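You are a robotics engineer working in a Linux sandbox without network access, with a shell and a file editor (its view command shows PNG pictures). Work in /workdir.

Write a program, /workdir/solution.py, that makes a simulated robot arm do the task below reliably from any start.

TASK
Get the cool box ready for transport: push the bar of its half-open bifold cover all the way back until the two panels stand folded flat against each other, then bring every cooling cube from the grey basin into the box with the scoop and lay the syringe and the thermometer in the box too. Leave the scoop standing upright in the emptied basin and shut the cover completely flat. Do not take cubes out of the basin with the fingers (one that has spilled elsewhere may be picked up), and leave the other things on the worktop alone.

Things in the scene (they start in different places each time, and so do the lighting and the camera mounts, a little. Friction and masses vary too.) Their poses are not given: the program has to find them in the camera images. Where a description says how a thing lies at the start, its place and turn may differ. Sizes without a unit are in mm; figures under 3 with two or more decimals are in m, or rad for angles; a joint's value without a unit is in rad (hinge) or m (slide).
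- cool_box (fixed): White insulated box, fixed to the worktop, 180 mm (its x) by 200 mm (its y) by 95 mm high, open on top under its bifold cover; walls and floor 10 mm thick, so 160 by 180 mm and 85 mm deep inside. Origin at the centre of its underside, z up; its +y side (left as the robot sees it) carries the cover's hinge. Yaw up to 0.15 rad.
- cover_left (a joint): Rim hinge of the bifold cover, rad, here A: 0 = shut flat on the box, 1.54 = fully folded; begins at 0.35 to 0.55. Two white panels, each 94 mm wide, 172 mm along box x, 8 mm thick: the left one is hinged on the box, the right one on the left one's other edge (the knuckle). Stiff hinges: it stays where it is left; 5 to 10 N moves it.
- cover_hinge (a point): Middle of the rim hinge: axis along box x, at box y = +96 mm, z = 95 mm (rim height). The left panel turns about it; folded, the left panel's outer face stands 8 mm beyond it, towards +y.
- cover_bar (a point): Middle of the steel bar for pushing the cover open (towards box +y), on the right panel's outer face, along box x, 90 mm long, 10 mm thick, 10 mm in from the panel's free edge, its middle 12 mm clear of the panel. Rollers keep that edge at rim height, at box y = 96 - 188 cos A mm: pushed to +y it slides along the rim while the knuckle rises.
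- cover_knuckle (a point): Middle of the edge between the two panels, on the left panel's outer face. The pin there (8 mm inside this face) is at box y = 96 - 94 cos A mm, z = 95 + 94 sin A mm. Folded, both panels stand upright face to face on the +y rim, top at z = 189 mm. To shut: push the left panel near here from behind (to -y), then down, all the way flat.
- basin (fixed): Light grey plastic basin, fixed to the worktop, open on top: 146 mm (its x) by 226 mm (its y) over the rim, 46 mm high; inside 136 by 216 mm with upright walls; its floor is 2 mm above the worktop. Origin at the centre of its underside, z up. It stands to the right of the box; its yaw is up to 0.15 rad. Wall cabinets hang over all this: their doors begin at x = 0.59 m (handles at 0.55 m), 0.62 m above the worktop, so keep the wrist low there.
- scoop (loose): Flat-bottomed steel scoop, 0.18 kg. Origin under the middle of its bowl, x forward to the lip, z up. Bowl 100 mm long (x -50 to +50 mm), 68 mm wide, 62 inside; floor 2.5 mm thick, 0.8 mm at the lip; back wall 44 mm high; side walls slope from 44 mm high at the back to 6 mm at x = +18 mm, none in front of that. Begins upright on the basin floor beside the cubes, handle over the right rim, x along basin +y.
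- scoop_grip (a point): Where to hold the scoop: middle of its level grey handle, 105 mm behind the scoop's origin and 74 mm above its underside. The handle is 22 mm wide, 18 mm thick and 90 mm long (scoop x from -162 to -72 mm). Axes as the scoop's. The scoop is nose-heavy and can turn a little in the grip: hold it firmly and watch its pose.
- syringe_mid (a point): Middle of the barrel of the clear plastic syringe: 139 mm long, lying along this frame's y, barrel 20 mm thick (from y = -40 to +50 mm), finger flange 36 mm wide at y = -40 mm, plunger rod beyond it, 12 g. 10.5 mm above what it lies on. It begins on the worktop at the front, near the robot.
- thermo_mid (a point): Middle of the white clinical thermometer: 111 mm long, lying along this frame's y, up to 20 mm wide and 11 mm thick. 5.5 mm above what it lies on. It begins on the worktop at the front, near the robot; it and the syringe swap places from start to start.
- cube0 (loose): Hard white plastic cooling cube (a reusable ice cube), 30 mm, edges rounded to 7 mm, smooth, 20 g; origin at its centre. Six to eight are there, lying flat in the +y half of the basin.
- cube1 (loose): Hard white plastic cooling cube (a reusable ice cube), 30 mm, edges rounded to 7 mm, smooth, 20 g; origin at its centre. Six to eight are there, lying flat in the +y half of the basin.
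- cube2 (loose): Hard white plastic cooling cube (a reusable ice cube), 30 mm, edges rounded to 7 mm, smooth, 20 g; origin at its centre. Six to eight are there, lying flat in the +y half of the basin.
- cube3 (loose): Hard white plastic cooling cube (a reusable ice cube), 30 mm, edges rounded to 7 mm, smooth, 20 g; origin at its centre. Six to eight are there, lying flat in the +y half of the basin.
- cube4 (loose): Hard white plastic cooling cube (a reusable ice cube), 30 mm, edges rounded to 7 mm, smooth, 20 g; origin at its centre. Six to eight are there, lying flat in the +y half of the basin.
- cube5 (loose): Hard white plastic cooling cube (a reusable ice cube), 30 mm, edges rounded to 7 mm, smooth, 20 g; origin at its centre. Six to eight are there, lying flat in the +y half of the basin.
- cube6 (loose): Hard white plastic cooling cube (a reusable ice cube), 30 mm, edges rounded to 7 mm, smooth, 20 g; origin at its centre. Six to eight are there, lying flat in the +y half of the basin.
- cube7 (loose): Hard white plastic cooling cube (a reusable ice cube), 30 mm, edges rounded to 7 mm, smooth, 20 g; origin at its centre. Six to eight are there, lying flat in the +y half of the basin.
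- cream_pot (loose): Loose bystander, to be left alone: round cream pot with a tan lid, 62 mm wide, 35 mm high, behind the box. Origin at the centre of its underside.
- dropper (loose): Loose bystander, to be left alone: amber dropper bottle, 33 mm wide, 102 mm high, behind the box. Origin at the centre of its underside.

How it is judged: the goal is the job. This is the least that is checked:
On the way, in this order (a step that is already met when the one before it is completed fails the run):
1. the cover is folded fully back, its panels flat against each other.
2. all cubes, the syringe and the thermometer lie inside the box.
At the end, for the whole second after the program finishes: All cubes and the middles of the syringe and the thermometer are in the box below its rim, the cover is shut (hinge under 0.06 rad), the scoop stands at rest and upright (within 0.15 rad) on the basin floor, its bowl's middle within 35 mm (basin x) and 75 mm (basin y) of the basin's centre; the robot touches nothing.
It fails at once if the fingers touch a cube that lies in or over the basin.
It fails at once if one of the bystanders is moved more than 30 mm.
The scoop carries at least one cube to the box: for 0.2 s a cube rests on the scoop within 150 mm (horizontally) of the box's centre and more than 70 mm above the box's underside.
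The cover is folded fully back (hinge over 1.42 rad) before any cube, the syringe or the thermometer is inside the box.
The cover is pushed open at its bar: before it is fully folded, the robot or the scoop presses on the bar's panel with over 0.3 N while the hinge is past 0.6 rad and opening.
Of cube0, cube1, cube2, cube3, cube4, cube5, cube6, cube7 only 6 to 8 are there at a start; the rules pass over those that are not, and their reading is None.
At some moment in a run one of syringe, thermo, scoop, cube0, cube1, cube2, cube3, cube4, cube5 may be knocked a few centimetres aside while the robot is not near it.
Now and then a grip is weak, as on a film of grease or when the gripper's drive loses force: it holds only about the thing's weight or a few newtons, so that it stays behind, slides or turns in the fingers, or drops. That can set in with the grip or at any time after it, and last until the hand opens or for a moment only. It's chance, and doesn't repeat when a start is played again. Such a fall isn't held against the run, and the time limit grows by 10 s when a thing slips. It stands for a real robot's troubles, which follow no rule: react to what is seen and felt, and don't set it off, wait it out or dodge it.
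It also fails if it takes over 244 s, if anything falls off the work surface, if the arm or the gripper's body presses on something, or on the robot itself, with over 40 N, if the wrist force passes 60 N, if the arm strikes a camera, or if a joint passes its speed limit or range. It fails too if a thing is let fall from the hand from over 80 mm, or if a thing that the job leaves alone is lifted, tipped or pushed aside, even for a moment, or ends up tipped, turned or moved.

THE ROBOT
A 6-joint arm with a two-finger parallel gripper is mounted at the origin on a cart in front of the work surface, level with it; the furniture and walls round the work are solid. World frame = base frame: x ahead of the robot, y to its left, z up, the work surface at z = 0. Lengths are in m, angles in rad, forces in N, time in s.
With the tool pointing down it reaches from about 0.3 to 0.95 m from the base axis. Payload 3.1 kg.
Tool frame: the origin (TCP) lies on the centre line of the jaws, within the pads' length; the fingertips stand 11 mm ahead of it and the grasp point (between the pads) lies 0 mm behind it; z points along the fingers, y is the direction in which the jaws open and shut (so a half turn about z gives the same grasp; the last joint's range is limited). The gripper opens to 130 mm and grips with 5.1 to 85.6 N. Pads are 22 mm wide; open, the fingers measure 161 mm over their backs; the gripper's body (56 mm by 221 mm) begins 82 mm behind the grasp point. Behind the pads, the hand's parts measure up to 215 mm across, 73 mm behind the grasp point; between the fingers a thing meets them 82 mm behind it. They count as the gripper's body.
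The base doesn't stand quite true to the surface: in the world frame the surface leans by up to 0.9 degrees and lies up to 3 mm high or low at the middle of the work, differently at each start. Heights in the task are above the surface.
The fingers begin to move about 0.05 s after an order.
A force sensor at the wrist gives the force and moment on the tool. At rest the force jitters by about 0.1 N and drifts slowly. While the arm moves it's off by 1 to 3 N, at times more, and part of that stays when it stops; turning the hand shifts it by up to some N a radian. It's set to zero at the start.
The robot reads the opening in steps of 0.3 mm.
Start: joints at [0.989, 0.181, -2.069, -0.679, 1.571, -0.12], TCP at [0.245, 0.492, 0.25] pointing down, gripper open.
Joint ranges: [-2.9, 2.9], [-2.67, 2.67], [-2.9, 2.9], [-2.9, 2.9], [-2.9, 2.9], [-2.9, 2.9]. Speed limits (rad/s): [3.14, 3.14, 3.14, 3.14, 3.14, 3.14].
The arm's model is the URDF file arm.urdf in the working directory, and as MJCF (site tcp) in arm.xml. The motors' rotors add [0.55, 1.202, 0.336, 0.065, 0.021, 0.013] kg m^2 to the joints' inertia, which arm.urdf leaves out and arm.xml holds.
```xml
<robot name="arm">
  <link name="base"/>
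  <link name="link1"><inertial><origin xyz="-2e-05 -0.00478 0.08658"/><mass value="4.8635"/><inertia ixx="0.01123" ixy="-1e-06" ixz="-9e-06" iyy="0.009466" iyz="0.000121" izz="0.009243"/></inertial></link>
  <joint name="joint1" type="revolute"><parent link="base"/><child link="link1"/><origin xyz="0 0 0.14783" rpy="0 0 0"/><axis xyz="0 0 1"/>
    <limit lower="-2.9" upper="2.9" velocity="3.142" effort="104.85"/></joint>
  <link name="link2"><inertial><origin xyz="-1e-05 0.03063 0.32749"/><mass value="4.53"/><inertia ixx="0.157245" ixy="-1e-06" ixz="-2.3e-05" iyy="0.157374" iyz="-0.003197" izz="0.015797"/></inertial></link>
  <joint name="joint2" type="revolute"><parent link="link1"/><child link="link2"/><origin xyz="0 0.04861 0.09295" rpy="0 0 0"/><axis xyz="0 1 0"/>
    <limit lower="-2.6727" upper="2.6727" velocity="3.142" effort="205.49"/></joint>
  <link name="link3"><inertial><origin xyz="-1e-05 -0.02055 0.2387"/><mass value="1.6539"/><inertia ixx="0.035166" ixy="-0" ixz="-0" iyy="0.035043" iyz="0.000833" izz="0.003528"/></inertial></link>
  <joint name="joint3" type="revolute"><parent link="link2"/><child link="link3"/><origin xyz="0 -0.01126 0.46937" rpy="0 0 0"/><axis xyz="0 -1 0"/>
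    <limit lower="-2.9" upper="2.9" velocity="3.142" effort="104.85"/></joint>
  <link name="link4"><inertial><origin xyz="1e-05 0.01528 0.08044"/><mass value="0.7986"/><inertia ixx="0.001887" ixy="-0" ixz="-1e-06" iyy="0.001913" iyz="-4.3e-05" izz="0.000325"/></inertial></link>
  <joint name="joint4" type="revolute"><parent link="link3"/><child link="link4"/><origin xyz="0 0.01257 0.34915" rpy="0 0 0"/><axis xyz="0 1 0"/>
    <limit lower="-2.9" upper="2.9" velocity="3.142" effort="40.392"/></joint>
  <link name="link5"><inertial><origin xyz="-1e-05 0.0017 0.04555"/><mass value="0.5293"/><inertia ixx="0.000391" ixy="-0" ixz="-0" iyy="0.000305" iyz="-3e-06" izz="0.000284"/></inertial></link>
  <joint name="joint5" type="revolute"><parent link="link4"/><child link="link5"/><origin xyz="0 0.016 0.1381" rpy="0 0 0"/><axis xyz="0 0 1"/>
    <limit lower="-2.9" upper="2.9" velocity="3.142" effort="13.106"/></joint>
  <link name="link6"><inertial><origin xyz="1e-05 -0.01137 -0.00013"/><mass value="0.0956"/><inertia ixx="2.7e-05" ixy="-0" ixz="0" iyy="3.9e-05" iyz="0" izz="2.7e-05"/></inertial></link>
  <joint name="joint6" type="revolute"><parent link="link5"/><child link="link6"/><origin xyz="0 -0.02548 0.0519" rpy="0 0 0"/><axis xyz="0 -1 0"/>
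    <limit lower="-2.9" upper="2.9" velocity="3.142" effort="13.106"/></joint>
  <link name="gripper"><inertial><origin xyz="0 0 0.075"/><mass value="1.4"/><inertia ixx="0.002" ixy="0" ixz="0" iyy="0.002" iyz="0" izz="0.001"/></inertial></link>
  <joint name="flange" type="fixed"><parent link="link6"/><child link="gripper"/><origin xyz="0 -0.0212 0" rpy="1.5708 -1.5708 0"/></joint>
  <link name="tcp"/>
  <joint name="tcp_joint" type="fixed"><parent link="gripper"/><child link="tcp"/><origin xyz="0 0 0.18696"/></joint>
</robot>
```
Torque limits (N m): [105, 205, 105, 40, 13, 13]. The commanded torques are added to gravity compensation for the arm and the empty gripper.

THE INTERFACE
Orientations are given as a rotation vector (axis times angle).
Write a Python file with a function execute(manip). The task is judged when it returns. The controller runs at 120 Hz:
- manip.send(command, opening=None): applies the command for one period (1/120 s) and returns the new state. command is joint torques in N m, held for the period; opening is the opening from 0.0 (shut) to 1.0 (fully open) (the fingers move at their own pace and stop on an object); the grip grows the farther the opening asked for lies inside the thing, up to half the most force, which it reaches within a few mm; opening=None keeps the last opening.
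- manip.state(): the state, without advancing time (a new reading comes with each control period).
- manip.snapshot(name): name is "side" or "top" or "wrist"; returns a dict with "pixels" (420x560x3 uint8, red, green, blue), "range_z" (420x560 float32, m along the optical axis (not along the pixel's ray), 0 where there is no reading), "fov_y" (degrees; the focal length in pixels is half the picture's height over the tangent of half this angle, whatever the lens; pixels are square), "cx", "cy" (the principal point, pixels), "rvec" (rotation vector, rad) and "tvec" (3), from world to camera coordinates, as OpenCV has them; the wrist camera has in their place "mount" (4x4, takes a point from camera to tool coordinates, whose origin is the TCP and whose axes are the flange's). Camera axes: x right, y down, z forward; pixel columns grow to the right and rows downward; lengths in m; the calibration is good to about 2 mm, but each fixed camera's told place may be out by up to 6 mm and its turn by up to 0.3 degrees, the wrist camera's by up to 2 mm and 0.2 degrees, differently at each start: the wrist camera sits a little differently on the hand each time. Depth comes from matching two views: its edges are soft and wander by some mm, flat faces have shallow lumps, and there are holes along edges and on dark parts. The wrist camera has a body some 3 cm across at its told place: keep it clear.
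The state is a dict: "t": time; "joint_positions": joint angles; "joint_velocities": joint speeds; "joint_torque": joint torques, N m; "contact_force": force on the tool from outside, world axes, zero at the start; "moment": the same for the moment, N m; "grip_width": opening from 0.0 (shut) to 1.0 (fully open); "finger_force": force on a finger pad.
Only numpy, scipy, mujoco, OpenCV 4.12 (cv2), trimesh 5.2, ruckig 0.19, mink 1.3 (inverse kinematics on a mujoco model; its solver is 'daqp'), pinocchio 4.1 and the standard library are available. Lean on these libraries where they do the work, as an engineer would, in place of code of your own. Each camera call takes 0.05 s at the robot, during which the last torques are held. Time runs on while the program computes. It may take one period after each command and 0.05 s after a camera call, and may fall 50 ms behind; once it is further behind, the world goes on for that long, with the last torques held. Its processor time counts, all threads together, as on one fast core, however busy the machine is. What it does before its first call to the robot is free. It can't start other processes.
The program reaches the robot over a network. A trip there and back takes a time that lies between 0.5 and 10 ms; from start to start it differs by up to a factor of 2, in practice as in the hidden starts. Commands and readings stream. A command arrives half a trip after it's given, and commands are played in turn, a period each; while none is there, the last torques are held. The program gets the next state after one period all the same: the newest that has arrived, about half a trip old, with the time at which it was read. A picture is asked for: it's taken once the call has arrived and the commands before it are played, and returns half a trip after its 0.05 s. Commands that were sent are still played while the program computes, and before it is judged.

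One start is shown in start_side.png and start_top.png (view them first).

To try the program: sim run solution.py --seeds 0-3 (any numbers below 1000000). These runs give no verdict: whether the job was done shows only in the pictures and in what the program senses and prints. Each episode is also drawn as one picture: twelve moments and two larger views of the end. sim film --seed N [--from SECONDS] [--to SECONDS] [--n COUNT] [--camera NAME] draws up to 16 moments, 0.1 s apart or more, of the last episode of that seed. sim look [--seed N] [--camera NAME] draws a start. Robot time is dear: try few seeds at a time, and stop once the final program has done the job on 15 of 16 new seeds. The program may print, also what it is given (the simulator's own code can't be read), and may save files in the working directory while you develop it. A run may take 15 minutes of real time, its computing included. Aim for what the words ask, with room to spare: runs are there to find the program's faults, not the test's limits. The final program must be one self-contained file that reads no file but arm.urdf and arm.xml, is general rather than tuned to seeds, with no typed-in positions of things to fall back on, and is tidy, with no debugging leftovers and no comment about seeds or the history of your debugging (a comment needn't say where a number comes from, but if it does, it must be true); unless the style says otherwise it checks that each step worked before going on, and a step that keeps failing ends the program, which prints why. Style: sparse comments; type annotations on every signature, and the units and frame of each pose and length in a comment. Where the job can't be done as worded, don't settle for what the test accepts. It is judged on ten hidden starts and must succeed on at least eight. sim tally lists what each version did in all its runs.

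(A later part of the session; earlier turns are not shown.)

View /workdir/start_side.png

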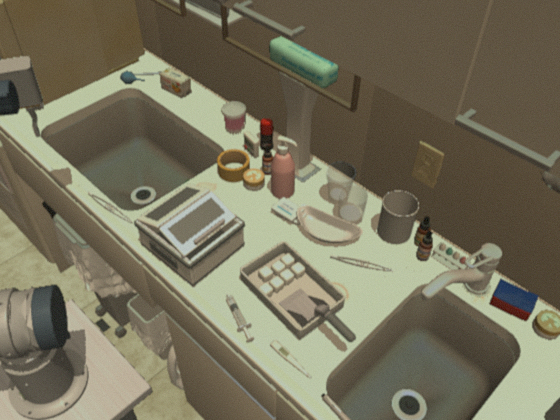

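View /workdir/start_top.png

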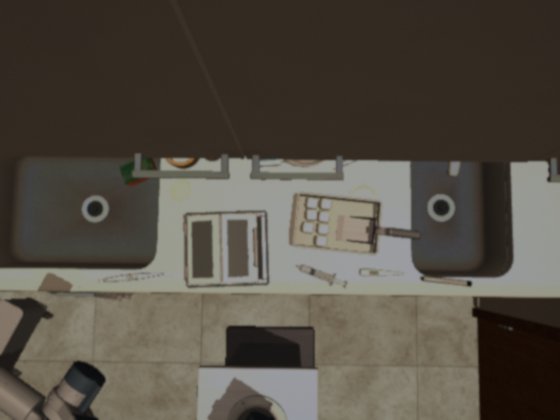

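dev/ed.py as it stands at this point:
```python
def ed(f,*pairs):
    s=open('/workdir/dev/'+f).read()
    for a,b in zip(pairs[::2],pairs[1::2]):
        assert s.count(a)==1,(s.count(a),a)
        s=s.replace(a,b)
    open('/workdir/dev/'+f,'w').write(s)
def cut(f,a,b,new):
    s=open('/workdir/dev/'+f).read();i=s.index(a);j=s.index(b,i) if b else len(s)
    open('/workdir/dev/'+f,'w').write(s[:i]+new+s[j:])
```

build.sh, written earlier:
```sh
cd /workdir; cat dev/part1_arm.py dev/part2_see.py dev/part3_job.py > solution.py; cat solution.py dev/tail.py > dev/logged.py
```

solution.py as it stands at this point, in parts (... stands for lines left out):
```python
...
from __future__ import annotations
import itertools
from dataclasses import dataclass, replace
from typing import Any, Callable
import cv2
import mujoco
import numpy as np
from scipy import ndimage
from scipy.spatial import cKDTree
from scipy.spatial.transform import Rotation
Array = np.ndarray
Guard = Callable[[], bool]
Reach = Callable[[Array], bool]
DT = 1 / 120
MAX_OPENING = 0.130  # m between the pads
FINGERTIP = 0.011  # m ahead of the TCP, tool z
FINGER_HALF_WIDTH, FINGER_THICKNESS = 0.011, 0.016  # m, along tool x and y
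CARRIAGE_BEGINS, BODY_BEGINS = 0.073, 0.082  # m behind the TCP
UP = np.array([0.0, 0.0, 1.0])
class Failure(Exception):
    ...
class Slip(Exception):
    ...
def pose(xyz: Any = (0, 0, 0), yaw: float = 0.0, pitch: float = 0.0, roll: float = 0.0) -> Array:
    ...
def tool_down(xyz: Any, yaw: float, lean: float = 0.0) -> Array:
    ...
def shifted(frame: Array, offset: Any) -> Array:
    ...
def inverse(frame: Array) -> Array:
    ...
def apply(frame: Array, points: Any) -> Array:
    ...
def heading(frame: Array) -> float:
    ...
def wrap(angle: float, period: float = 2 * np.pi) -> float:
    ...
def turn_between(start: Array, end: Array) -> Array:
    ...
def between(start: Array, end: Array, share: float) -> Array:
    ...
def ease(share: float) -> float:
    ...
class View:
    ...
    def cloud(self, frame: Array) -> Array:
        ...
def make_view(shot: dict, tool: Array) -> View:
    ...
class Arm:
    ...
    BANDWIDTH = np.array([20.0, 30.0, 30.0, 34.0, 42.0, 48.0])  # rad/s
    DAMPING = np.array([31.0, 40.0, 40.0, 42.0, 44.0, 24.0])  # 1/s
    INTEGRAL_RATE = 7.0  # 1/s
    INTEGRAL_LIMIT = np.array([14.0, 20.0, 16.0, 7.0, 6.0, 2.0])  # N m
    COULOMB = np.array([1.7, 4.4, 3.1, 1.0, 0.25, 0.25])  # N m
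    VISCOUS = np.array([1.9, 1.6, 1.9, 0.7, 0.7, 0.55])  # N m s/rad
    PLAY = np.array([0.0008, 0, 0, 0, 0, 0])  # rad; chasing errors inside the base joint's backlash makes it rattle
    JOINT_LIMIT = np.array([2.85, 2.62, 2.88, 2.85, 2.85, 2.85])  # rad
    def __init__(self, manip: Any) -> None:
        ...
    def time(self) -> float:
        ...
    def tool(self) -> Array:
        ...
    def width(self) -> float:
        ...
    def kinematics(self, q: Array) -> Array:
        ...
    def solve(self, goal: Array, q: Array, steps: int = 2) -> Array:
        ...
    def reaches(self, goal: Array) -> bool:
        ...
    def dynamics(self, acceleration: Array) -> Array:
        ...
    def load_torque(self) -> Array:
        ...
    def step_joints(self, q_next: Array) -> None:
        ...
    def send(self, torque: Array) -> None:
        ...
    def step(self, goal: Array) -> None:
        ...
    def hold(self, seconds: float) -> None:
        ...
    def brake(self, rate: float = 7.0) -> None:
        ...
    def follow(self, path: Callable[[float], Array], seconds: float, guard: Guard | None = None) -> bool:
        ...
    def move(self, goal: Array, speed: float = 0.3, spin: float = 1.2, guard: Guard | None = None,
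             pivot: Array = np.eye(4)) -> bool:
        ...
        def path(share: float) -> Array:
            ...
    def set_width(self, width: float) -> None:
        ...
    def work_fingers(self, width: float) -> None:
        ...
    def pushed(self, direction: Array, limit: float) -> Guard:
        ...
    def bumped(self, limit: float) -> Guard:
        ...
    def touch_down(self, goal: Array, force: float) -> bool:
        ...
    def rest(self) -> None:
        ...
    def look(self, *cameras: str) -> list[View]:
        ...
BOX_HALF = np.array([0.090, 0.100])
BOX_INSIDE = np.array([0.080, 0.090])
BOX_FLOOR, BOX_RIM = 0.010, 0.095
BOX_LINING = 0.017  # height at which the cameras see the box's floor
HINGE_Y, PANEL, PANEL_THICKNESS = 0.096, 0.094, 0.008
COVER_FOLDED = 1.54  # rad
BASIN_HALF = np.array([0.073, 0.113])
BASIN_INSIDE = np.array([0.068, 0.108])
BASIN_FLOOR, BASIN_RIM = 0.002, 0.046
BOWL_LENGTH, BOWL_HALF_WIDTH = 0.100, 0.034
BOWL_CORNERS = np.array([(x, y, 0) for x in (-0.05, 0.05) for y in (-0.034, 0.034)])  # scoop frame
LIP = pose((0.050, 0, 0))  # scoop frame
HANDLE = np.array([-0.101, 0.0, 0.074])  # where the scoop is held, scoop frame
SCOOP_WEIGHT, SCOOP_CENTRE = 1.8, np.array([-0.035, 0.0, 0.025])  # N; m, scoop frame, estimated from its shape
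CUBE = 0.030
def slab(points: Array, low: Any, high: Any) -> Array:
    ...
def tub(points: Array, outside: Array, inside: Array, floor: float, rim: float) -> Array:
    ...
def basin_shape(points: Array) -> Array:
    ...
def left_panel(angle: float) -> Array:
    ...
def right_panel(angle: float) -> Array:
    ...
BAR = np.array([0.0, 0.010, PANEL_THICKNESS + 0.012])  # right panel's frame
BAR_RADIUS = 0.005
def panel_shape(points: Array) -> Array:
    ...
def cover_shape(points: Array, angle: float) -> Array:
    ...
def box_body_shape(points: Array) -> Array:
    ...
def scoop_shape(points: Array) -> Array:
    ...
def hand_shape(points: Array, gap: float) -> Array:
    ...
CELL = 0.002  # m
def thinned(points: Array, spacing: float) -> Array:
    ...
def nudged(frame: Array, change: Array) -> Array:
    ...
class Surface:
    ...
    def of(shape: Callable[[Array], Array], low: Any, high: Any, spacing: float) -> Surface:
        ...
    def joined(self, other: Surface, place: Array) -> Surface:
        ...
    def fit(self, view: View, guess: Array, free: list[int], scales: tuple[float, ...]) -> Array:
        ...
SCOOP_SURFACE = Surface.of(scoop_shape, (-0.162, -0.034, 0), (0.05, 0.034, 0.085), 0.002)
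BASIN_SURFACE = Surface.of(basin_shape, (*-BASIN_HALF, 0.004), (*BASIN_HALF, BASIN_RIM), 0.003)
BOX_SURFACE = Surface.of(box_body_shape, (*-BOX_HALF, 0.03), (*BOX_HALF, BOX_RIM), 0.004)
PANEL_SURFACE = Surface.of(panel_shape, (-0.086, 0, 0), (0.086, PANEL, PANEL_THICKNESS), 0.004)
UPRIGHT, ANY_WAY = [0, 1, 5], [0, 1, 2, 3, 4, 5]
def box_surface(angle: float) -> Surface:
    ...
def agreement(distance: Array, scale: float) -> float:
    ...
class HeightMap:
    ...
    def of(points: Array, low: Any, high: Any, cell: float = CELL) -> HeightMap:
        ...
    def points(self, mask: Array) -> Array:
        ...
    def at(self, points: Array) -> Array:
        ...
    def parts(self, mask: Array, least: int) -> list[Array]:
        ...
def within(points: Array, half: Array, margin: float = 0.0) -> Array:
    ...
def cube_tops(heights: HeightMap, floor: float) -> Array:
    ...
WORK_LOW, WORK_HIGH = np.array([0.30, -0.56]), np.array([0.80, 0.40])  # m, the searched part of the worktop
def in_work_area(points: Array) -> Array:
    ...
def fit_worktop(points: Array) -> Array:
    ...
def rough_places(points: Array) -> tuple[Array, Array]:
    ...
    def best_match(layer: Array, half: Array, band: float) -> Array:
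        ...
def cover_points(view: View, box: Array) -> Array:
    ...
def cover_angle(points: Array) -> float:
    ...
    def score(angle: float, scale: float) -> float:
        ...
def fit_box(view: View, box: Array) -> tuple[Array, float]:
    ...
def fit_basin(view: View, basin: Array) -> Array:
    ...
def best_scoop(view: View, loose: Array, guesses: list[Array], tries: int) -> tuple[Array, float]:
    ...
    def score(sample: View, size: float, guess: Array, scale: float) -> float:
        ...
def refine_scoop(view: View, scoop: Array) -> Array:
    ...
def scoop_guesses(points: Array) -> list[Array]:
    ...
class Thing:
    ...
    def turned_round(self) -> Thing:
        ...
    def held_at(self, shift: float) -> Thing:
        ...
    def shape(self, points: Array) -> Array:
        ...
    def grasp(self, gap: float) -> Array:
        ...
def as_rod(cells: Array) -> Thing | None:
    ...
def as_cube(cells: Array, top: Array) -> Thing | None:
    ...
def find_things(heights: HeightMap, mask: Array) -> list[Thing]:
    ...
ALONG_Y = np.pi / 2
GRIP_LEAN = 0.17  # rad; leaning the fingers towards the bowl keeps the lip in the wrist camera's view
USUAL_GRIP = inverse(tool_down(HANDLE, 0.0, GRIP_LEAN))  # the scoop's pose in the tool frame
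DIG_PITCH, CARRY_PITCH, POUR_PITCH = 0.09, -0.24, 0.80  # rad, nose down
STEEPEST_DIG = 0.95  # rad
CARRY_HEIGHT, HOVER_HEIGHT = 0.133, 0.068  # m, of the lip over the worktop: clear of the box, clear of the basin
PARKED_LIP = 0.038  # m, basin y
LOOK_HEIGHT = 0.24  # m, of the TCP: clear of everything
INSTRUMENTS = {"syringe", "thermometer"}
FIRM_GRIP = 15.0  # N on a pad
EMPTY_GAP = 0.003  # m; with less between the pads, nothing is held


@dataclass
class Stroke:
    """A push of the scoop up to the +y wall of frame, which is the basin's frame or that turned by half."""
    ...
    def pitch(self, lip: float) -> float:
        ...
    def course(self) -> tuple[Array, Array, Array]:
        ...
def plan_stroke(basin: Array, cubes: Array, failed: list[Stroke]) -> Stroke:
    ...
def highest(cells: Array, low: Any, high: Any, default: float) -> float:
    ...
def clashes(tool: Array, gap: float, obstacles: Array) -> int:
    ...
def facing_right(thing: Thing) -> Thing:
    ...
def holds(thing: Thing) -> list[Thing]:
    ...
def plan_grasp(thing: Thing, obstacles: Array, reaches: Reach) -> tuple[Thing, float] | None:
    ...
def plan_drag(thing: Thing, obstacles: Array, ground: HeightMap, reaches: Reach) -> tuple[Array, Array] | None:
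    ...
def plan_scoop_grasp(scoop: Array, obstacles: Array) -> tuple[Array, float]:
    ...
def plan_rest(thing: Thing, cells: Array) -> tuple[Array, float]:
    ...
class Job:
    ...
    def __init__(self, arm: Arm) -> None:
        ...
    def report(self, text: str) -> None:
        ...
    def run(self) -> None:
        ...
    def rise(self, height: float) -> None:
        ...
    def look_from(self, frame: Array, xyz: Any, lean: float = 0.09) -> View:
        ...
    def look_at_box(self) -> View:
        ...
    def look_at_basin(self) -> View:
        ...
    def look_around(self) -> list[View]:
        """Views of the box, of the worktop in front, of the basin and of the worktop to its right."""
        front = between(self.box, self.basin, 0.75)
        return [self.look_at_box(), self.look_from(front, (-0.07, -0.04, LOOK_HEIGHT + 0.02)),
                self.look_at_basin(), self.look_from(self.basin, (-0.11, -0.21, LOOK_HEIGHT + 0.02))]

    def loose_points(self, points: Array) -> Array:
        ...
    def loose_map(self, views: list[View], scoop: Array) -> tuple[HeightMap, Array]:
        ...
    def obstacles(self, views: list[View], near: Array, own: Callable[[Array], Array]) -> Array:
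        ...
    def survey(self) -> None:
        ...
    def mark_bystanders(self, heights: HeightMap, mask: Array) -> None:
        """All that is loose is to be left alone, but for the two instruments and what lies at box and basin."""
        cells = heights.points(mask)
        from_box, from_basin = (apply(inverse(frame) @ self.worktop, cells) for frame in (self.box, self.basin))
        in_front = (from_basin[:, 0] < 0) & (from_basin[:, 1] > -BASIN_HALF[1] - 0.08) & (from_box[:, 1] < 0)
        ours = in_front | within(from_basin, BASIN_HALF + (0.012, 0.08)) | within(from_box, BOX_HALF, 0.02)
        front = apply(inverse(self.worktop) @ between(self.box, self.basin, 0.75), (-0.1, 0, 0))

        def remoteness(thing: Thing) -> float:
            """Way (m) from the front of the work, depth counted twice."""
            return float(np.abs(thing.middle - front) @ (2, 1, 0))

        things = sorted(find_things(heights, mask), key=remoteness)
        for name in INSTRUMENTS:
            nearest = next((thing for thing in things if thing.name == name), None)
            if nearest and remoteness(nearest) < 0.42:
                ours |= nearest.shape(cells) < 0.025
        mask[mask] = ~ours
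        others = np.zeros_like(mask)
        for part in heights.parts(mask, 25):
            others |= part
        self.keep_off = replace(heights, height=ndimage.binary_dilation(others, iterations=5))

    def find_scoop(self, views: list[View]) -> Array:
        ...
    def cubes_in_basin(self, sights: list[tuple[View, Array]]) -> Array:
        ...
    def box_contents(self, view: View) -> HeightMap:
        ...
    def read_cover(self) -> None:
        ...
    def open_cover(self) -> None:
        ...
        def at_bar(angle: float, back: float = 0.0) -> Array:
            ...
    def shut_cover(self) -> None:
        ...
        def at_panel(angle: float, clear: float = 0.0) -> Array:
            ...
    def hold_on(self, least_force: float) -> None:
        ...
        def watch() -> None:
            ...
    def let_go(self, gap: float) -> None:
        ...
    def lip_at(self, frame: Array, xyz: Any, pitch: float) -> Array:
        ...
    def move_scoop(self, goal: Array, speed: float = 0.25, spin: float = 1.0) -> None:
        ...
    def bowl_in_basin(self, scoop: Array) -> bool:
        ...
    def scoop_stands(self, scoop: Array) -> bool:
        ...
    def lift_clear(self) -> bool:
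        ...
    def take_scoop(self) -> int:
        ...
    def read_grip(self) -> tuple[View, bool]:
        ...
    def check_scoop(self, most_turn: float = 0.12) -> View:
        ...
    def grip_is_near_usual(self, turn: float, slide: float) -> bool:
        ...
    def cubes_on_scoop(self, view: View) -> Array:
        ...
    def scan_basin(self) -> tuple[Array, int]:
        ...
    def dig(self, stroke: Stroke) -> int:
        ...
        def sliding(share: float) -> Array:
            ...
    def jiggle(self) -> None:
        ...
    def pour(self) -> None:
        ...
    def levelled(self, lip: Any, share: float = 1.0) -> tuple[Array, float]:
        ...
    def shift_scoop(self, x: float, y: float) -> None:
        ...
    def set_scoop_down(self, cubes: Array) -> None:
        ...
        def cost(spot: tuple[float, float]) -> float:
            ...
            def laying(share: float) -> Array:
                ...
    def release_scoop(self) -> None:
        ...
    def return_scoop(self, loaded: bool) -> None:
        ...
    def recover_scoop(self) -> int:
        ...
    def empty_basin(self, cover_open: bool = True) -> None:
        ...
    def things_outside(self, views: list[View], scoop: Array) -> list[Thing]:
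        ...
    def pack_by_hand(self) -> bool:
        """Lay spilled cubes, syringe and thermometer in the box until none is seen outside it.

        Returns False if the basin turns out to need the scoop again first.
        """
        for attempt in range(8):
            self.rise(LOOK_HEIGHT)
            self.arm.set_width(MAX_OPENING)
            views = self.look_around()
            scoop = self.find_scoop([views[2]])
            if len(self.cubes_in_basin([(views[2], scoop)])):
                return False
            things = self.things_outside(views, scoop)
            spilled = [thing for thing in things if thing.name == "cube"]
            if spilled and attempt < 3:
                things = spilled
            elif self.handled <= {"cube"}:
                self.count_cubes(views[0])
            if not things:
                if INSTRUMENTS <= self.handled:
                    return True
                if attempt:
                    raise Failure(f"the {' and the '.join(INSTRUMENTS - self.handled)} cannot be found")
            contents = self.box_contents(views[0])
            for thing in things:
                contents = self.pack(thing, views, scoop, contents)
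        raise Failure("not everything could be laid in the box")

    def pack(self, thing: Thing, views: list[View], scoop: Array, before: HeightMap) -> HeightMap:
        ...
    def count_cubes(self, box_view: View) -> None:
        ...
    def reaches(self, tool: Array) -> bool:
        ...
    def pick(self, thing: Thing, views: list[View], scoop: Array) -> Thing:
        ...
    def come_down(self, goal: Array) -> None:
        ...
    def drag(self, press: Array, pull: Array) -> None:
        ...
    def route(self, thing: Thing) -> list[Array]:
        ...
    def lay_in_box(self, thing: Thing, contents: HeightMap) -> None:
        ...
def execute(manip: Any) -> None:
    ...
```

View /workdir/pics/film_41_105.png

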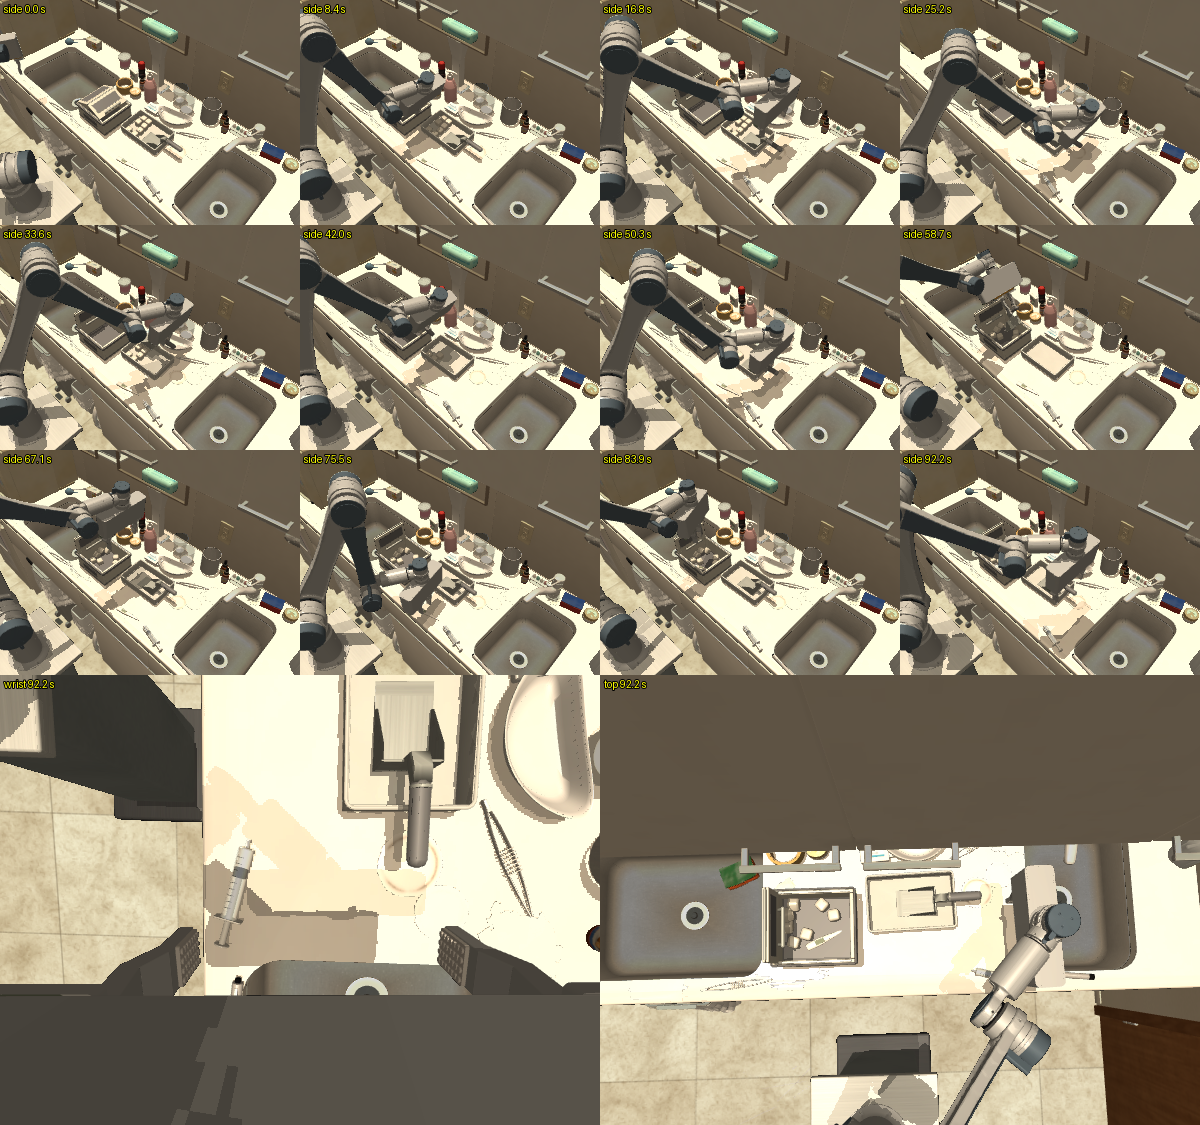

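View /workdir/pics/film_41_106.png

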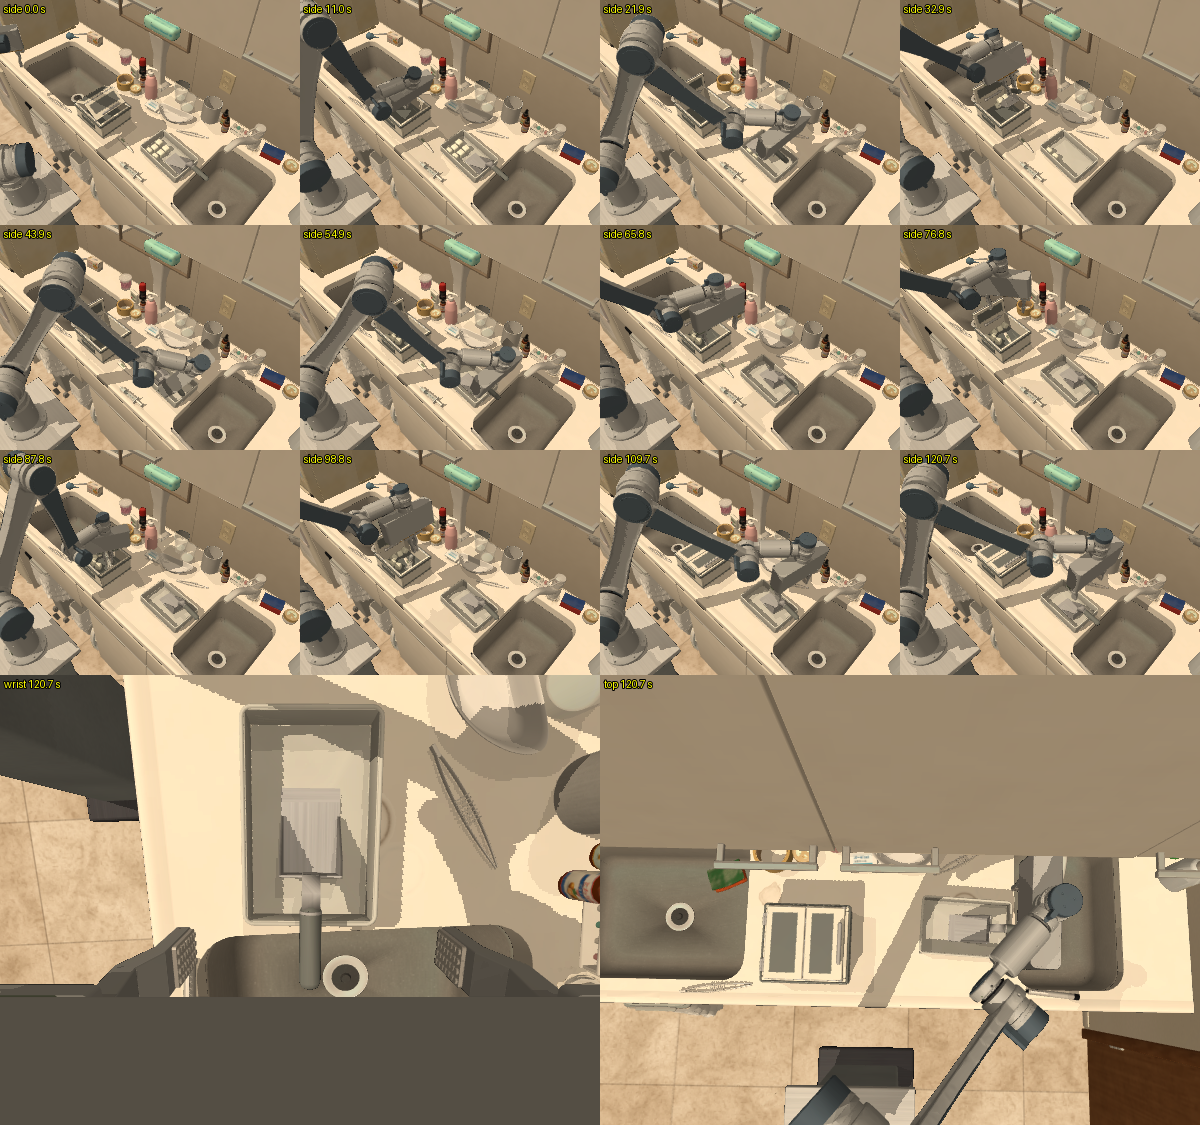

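```bash
cd /workdir/dev; python - <<'E'
from ed import *
cut('part3_job.py','        front = apply(inverse(self.worktop) @ between','        mask[mask] = ~ours','''        candidates = [thing for thing in find_things(heights, mask)
                      if thing.middle[2] > 0.009 and np.linalg.norm(thing.middle) < NEAR_ROBOT]
        for name in INSTRUMENTS - self.handled:
            if alike := [thing for thing in candidates if thing.name == name]:
                ours |= min(alike, key=lambda thing: np.linalg.norm(thing.middle)).shape(cells) < 0.025
''')
ed('part3_job.py',
'''        """All that is loose is to be left alone, but for the two instruments and what lies at box and basin."""''',
'''        """All that is loose is to be left alone, but for what lies at box and basin and the nearest instruments."""''',
'''FIRM_GRIP =''','''NEAR_ROBOT = 0.60  # m from the base; a rod that begins farther off is not taken for an instrument
FIRM_GRIP =''',
'''        """Views of the box, of the worktop in front, of the basin and of the worktop to its right."""
''','''        """Views of the box, of the worktop in front, of the basin and of the work area's front right corner."""
''',
'self.look_from(self.basin, (-0.11, -0.21, LOOK_HEIGHT + 0.02))]','self.look_from(self.worktop, (*(WORK_LOW + 0.13), LOOK_HEIGHT + 0.02))]',
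'''        for attempt in range(8):
''','''        searched_again = False
        for attempt in range(8):
''',
'''                if attempt:
                    raise Failure(f"the {' and the '.join(INSTRUMENTS - self.handled)} cannot be found")
''','''                if searched_again:
                    raise Failure(f"the {' and the '.join(INSTRUMENTS - self.handled)} cannot be found")
                searched_again, self.keep_off = True, None
                self.mark_bystanders(*self.loose_map(views, scoop))
''')
E
cat > survey_tail.py <<'E'

def execute(manip):
    np.set_printoptions(precision=3,suppress=True)
    j=Job(Arm(manip));got=[];la=j.look_around
    j.look_around=lambda:(got.append(la()),got[-1])[1]
    j.survey();vs=got[0];S=j.find_scoop([vs[2]]);tw=inverse(j.worktop)
    out='box %s basin %s'%(j.box[:2,3],j.basin[:2,3])
    for t in j.things_outside(vs,S):
        ob=apply(tw,j.obstacles(vs,t.middle,lambda s:t.shape(apply(tw,s))<.007));p=plan_grasp(t,ob,j.reaches)
        d=None if p else plan_drag(t,ob,HeightMap.of(np.vstack([v.cloud(j.worktop) for v in vs]),WORK_LOW,WORK_HIGH),j.reaches)
        out+=' | %s %s L%.3f %s'%(t.name[:5],t.middle,np.ptp(t.ends),'cant%.2f'%p[0].cant if p else 'DRAG %s'%d[1] if d else 'NOPLAN')
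    print(out)
E
cd ..; sh dev/build.sh; cat solution.py dev/survey_tail.py > dev/survey.py; awk 'length>120' solution.py; sim run dev/survey.py --seeds 105,102,20,22,25,26,30,32,33,40,200-213 2>&1 | grep -v "peaks\|printed\|drawn" | cut -c1-260 | sed 's/: ran.*//' | paste - - - ; sim film --seed 106 --from 56 --to 112 --n 8 --camera top
```

```text
seed 105	       6.0 s  7 cubes in the basin, cover at 0.43 rad	    box [0.522 0.136] basin [ 0.583 -0.105] | therm [ 0.399 -0.153  0.012] L0.118 cant-0.00 | syrin [ 0.388 -0.322  0.02 ] L0.141 cant-0.00
seed 102	       6.0 s  8 cubes in the basin, cover at 0.48 rad	    box [0.526 0.157] basin [ 0.49  -0.236] | therm [ 0.503 -0.024  0.011] L0.118 cant-0.00 | syrin [ 0.378 -0.31   0.02 ] L0.142 cant-0.00
seed 20	       6.0 s  6 cubes in the basin, cover at 0.43 rad	    box [0.53  0.159] basin [ 0.526 -0.2  ] | therm [ 0.424 -0.     0.011] L0.116 cant-0.00 | syrin [ 0.405 -0.256  0.021] L0.140 cant-0.00
seed 22	       5.9 s  8 cubes in the basin, cover at 0.43 rad	    box [0.457 0.067] basin [ 0.522 -0.187] | therm [ 0.402 -0.146  0.011] L0.118 cant-0.00 | syrin [ 0.391 -0.303  0.02 ] L0.143 cant-0.00
seed 25	       6.0 s  8 cubes in the basin, cover at 0.35 rad	    box [0.526 0.091] basin [ 0.568 -0.252] | therm [ 0.45  -0.104  0.011] L0.116 cant-0.00 | syrin [ 0.409 -0.274  0.02 ] L0.144 cant-0.00
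seed 26	       6.0 s  6 cubes in the basin, cover at 0.53 rad	    box [0.496 0.131] basin [ 0.578 -0.244] | therm [ 0.452 -0.218  0.011] L0.118 cant-0.00 | syrin [ 0.423 -0.052  0.021] L0.142 cant-0.00
seed 30	       5.9 s  6 cubes in the basin, cover at 0.50 rad	    box [0.448 0.089] basin [ 0.529 -0.209] | therm [ 0.393 -0.161  0.012] L0.119 cant-0.00 | syrin [ 0.377 -0.326  0.02 ] L0.143 cant-0.00
seed 32	       6.1 s  6 cubes in the basin, cover at 0.49 rad	    box [0.535 0.104] basin [ 0.542 -0.197] | therm [ 0.365 -0.233  0.012] L0.118 cant-0.00 | syrin [ 0.417 -0.208  0.021] L0.142 cant-0.00
seed 33	       6.0 s  7 cubes in the basin, cover at 0.47 rad	    box [0.533 0.093] basin [ 0.539 -0.225] | therm [ 0.404 -0.295  0.011] L0.116 cant-0.00 | syrin [ 0.428 -0.143  0.02 ] L0.143 cant-0.00
seed 40	       6.1 s  8 cubes in the basin, cover at 0.49 rad	    box [0.567 0.06 ] basin [ 0.532 -0.247] | therm [ 0.412 -0.143  0.011] L0.117 cant-0.00 | syrin [ 0.379 -0.303  0.02 ] L0.141 cant-0.00
seed 200	       5.9 s  7 cubes in the basin, cover at 0.46 rad	    box [0.499 0.07 ] basin [ 0.536 -0.267] | therm [ 0.415 -0.147  0.011] L0.122 cant-0.00 | syrin [ 0.372 -0.298  0.02 ] L0.139 cant-0.00
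seed 201	       6.1 s  6 cubes in the basin, cover at 0.48 rad	    box [0.56  0.102] basin [ 0.531 -0.258] | therm [ 0.431 -0.017  0.011] L0.117 cant-0.00 | syrin [ 0.402 -0.297  0.02 ] L0.141 cant-0.00
seed 202	       5.8 s  6 cubes in the basin, cover at 0.40 rad	    box [0.469 0.129] basin [ 0.501 -0.266] | therm [ 0.419 -0.051  0.011] L0.118 cant-0.00 | syrin [ 0.372 -0.204  0.02 ] L0.143 cant-0.00
seed 203	       6.2 s  7 cubes in the basin, cover at 0.42 rad	    box [0.556 0.057] basin [ 0.549 -0.245] | therm [ 0.397 -0.332  0.012] L0.112 cant-0.00 | syrin [ 0.427 -0.136  0.021] L0.143 cant-0.00
seed 204	       6.0 s  8 cubes in the basin, cover at 0.35 rad	    box [0.498 0.152] basin [ 0.523 -0.271] | therm [ 0.411 -0.249  0.011] L0.118 cant-0.00 | syrin [ 0.462 -0.049  0.02 ] L0.140 cant-0.00
seed 205	       6.0 s  7 cubes in the basin, cover at 0.43 rad	    box [0.533 0.154] basin [ 0.55  -0.284] | therm [ 0.419 -0.238  0.011] L0.119 cant-0.00 | syrin [ 0.422 -0.036  0.02 ] L0.140 cant-0.00
seed 206	       6.0 s  8 cubes in the basin, cover at 0.54 rad	    box [0.552 0.149] basin [ 0.527 -0.149] | therm [0.421 0.006 0.011] L0.118 cant-0.00 | syrin [ 0.381 -0.254  0.02 ] L0.142 cant-0.00
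seed 207	       6.1 s  7 cubes in the basin, cover at 0.51 rad	    box [0.468 0.043] basin [ 0.553 -0.263] | therm [ 0.427 -0.188  0.011] L0.120 cant-0.00 | syrin [ 0.388 -0.325  0.02 ] L0.143 cant-0.00
seed 208	       5.9 s  6 cubes in the basin, cover at 0.54 rad	    box [0.46  0.101] basin [ 0.53  -0.148] | therm [ 0.422 -0.132  0.011] L0.119 cant-0.00 | syrin [ 0.388 -0.273  0.02 ] L0.141 cant-0.00
seed 209	       6.1 s  6 cubes in the basin, cover at 0.38 rad	    box [0.504 0.028] basin [ 0.567 -0.246] | therm [ 0.379 -0.344  0.011] L0.115 cant-0.00 | syrin [ 0.426 -0.212  0.021] L0.142 cant-0.00
seed 210	       5.9 s  6 cubes in the basin, cover at 0.57 rad	    box [0.531 0.142] basin [ 0.503 -0.268] | therm [ 0.373 -0.336  0.011] L0.112 cant-0.00 | syrin [ 0.389 -0.175  0.02 ] L0.140 cant-0.00
seed 211	       6.0 s  7 cubes in the basin, cover at 0.42 rad	    box [0.5   0.124] basin [ 0.545 -0.247] | therm [ 0.446 -0.064  0.011] L0.115 cant-0.00 | syrin [ 0.377 -0.252  0.021] L0.142 cant-0.00
seed 212	       6.0 s  8 cubes in the basin, cover at 0.40 rad	    box [0.488 0.083] basin [ 0.57  -0.191] | therm [ 0.422 -0.128  0.012] L0.118 cant-0.00 | syrin [ 0.399 -0.268  0.021] L0.140 cant-0.00
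seed 213	       6.0 s  6 cubes in the basin, cover at 0.42 rad	    box [0.497 0.108] basin [ 0.559 -0.175] | therm [ 0.427 -0.272  0.011] L0.119 cant-0.00 | syrin [ 0.417 -0.087  0.021] L0.142 cant-0.00
24 run		
picture: /workdir/pics/part_3_106.png
```

View /workdir/pics/part_3_106.png

```bash
cd /workdir; md5sum solution.py; sim run solution.py --seeds 108-111
```

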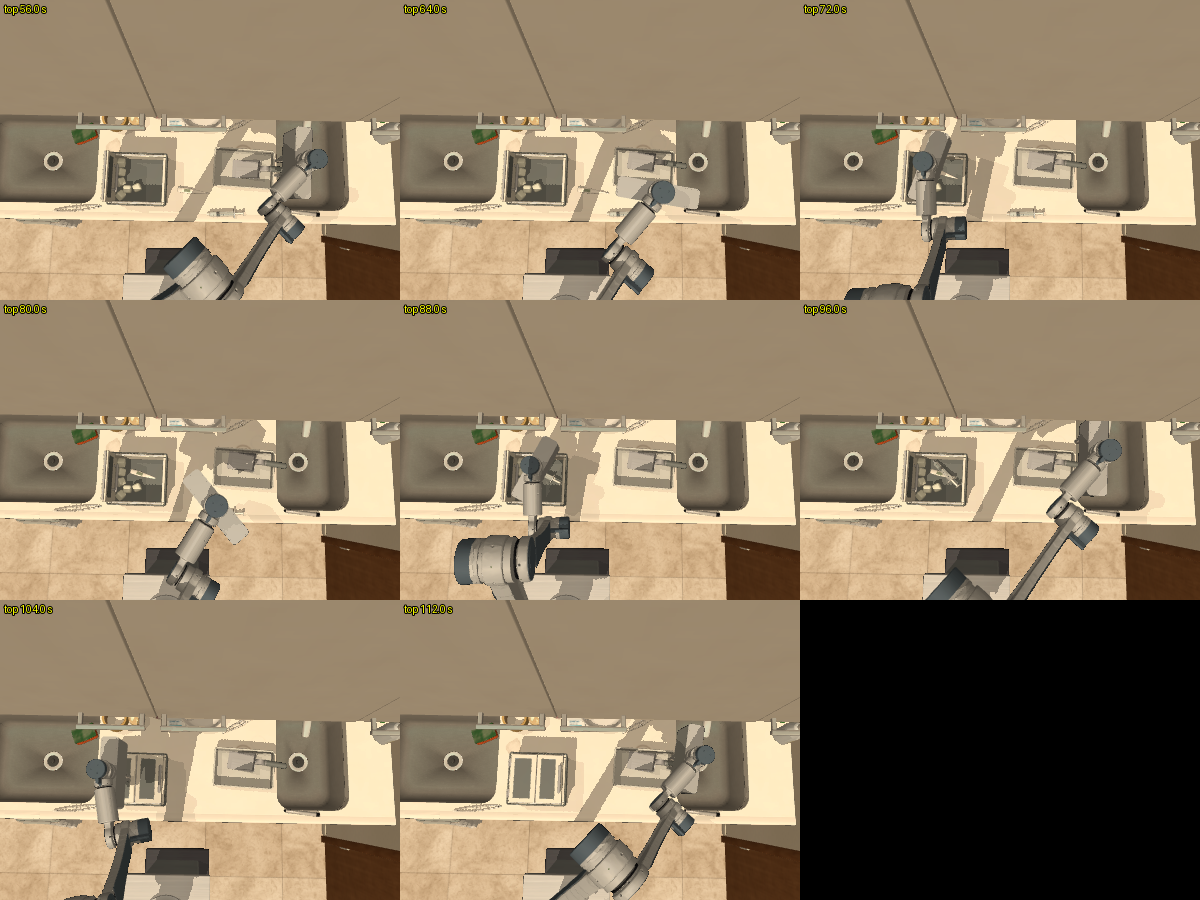

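```text
56cdae824dff8a21cad2a76292ea6447  solution.py
seed 108: ran (106.55 s, 2.27 s of it while the program computed)
  peaks (forces smoothed over 0.04 s; joint_speed as a share of its limit): {'wrist_N': 17.73, 'joint_speed': 0.58}
  printed:
       6.1 s  6 cubes in the basin, cover at 0.40 rad
      14.8 s  cover pushed back to 1.54 rad
      29.0 s  scooped 3 of 6 cubes
      43.7 s  scooped 3 of 3 cubes
      59.9 s  6 of 6 cubes seen in the box
      76.6 s  thermometer laid in the box
      90.3 s  syringe laid in the box
     103.4 s  cover pushed shut to 0.01 rad
     104.8 s  done
seed 109: ran (108.24 s, 2.37 s of it while the program computed)
  peaks (forces smoothed over 0.04 s; joint_speed as a share of its limit): {'wrist_N': 17.05, 'joint_speed': 0.57}
  printed:
       6.1 s  6 cubes in the basin, cover at 0.48 rad
      15.0 s  cover pushed back to 1.54 rad
      29.2 s  scooped 4 of 6 cubes
      44.2 s  scooped 2 of 2 cubes
      61.1 s  6 of 6 cubes seen in the box
      77.1 s  thermometer laid in the box
      91.3 s  syringe laid in the box
     105.0 s  cover pushed shut to 0.01 rad
     106.5 s  done
seed 110: ran (107.9 s, 2.46 s of it while the program computed)
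  peaks (forces smoothed over 0.04 s; joint_speed as a share of its limit): {'wrist_N': 18.03, 'joint_speed': 0.62}
  printed:
       6.1 s  6 cubes in the basin, cover at 0.40 rad
      14.9 s  cover pushed back to 1.53 rad
      29.2 s  scooped 3 of 6 cubes
      44.0 s  scooped 3 of 3 cubes
      60.4 s  6 of 6 cubes seen in the box
      77.6 s  thermometer laid in the box
      91.3 s  syringe laid in the box
     104.7 s  cover pushed shut to 0.01 rad
     106.2 s  done
seed 111: ran (112.07 s, 2.89 s of it while the program computed)
  peaks (forces smoothed over 0.04 s; joint_speed as a share of its limit): {'wrist_N': 16.87, 'joint_speed': 0.63}
  printed:
       5.9 s  7 cubes in the basin, cover at 0.51 rad
      14.9 s  cover pushed back to 1.54 rad
      29.2 s  scooped 4 of 7 cubes
      44.0 s  scooped 3 of 3 cubes
      60.5 s  8 of 7 cubes seen in the box
      75.0 s  syringe laid in the box
      95.3 s  thermometer laid in the box
     108.9 s  cover pushed shut to 0.01 rad
     110.3 s  done
seed 108 drawn, picture: /workdir/pics/film_69_108.png
seed 109 drawn, picture: /workdir/pics/film_69_109.png
seed 110 drawn, picture: /workdir/pics/film_69_110.png
seed 111 drawn, picture: /workdir/pics/film_69_111.png
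4 run
```

View /workdir/pics/film_69_111.png

```bash
cd /workdir; sim run solution.py --seeds 112-115
```

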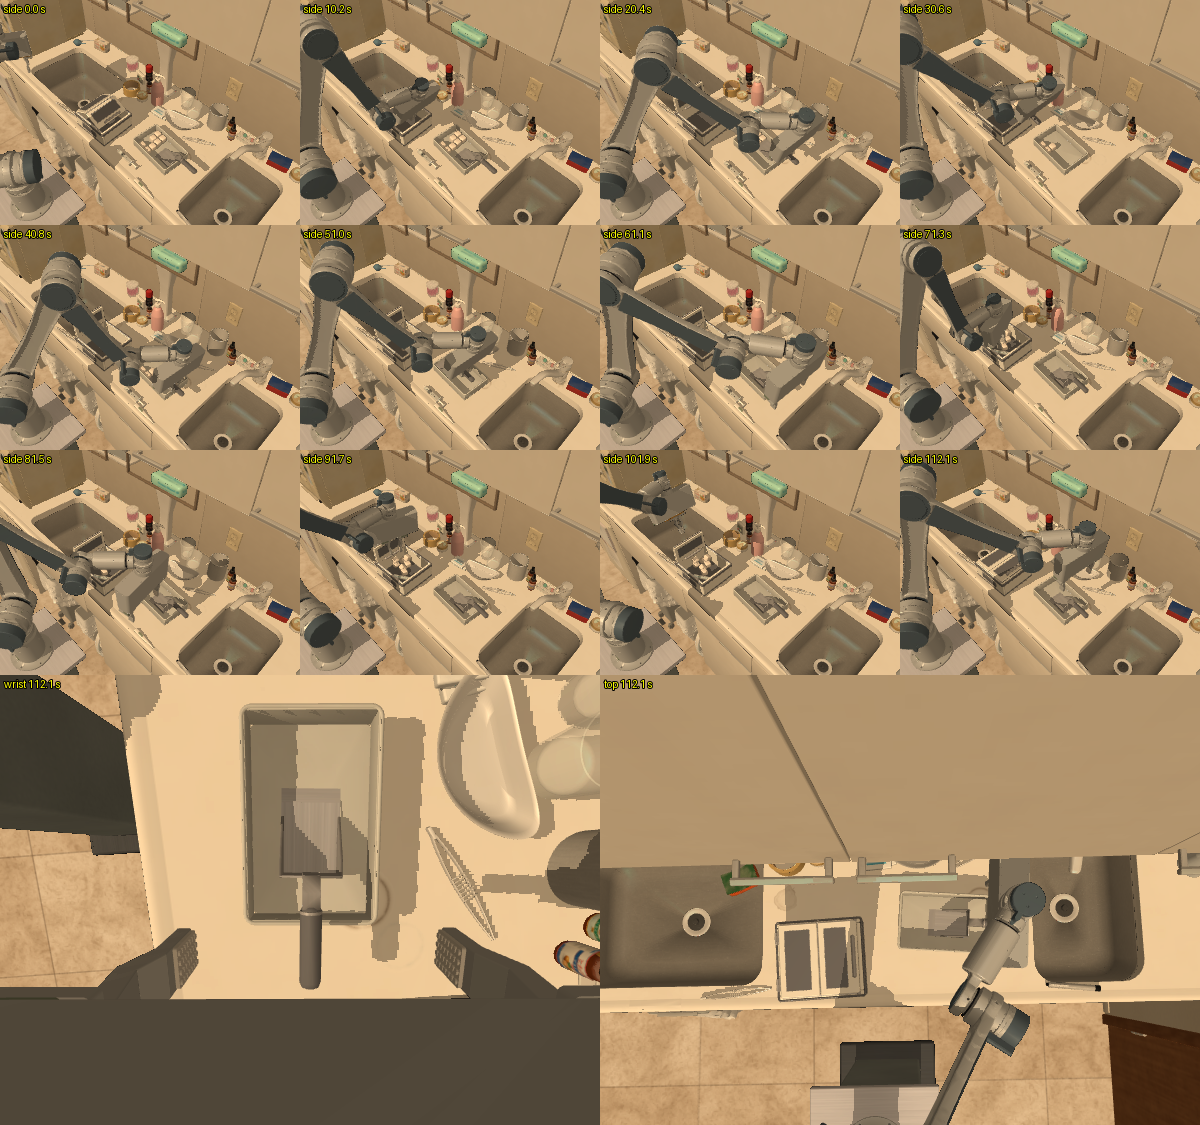

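```text
seed 112: ran (113.38 s, 3.27 s of it while the program computed)
  peaks (forces smoothed over 0.04 s; joint_speed as a share of its limit): {'wrist_N': 16.45, 'joint_speed': 0.58}
  printed:
       5.9 s  8 cubes in the basin, cover at 0.37 rad
      14.8 s  cover pushed back to 1.54 rad
      19.4 s  scoop: the grip gave way
      35.3 s  scooped 4 of 8 cubes
      50.0 s  scooped 4 of 4 cubes
      66.2 s  8 of 8 cubes seen in the box
      82.4 s  thermometer laid in the box
      96.6 s  syringe laid in the box
     110.3 s  cover pushed shut to 0.01 rad
     111.6 s  done
seed 113: ran (107.97 s, 2.49 s of it while the program computed)
  peaks (forces smoothed over 0.04 s; joint_speed as a share of its limit): {'wrist_N': 17.0, 'joint_speed': 0.63}
  printed:
       6.0 s  7 cubes in the basin, cover at 0.45 rad
      14.6 s  cover pushed back to 1.55 rad
      29.0 s  scooped 4 of 7 cubes
      43.8 s  scooped 3 of 3 cubes
      60.1 s  7 of 7 cubes seen in the box
      76.5 s  thermometer laid in the box
      91.3 s  syringe laid in the box
     104.8 s  cover pushed shut to 0.01 rad
     106.2 s  done
seed 114: ran (108.77 s, 2.36 s of it while the program computed)
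  peaks (forces smoothed over 0.04 s; joint_speed as a share of its limit): {'wrist_N': 16.97, 'joint_speed': 0.63}
  printed:
       6.0 s  6 cubes in the basin, cover at 0.48 rad
      14.9 s  cover pushed back to 1.54 rad
      29.4 s  scooped 4 of 6 cubes
      44.8 s  scooped 2 of 2 cubes
      62.1 s  6 of 6 cubes seen in the box
      76.8 s  thermometer laid in the box
      91.9 s  syringe laid in the box
     105.4 s  cover pushed shut to 0.01 rad
     107.0 s  done
seed 115: ran (109.86 s, 2.4 s of it while the program computed)
  peaks (forces smoothed over 0.04 s; joint_speed as a share of its limit): {'wrist_N': 16.25, 'joint_speed': 0.58}
  printed:
       6.0 s  7 cubes in the basin, cover at 0.35 rad
      15.0 s  cover pushed back to 1.53 rad
      29.3 s  scooped 4 of 7 cubes
      44.5 s  scooped 3 of 3 cubes
      61.9 s  7 of 7 cubes seen in the box
      78.2 s  thermometer laid in the box
      92.8 s  syringe laid in the box
     106.4 s  cover pushed shut to 0.01 rad
     108.1 s  done
seed 112 drawn, picture: /workdir/pics/film_73_112.png
seed 113 drawn, picture: /workdir/pics/film_73_113.png
seed 114 drawn, picture: /workdir/pics/film_73_114.png
seed 115 drawn, picture: /workdir/pics/film_73_115.png
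4 run
```

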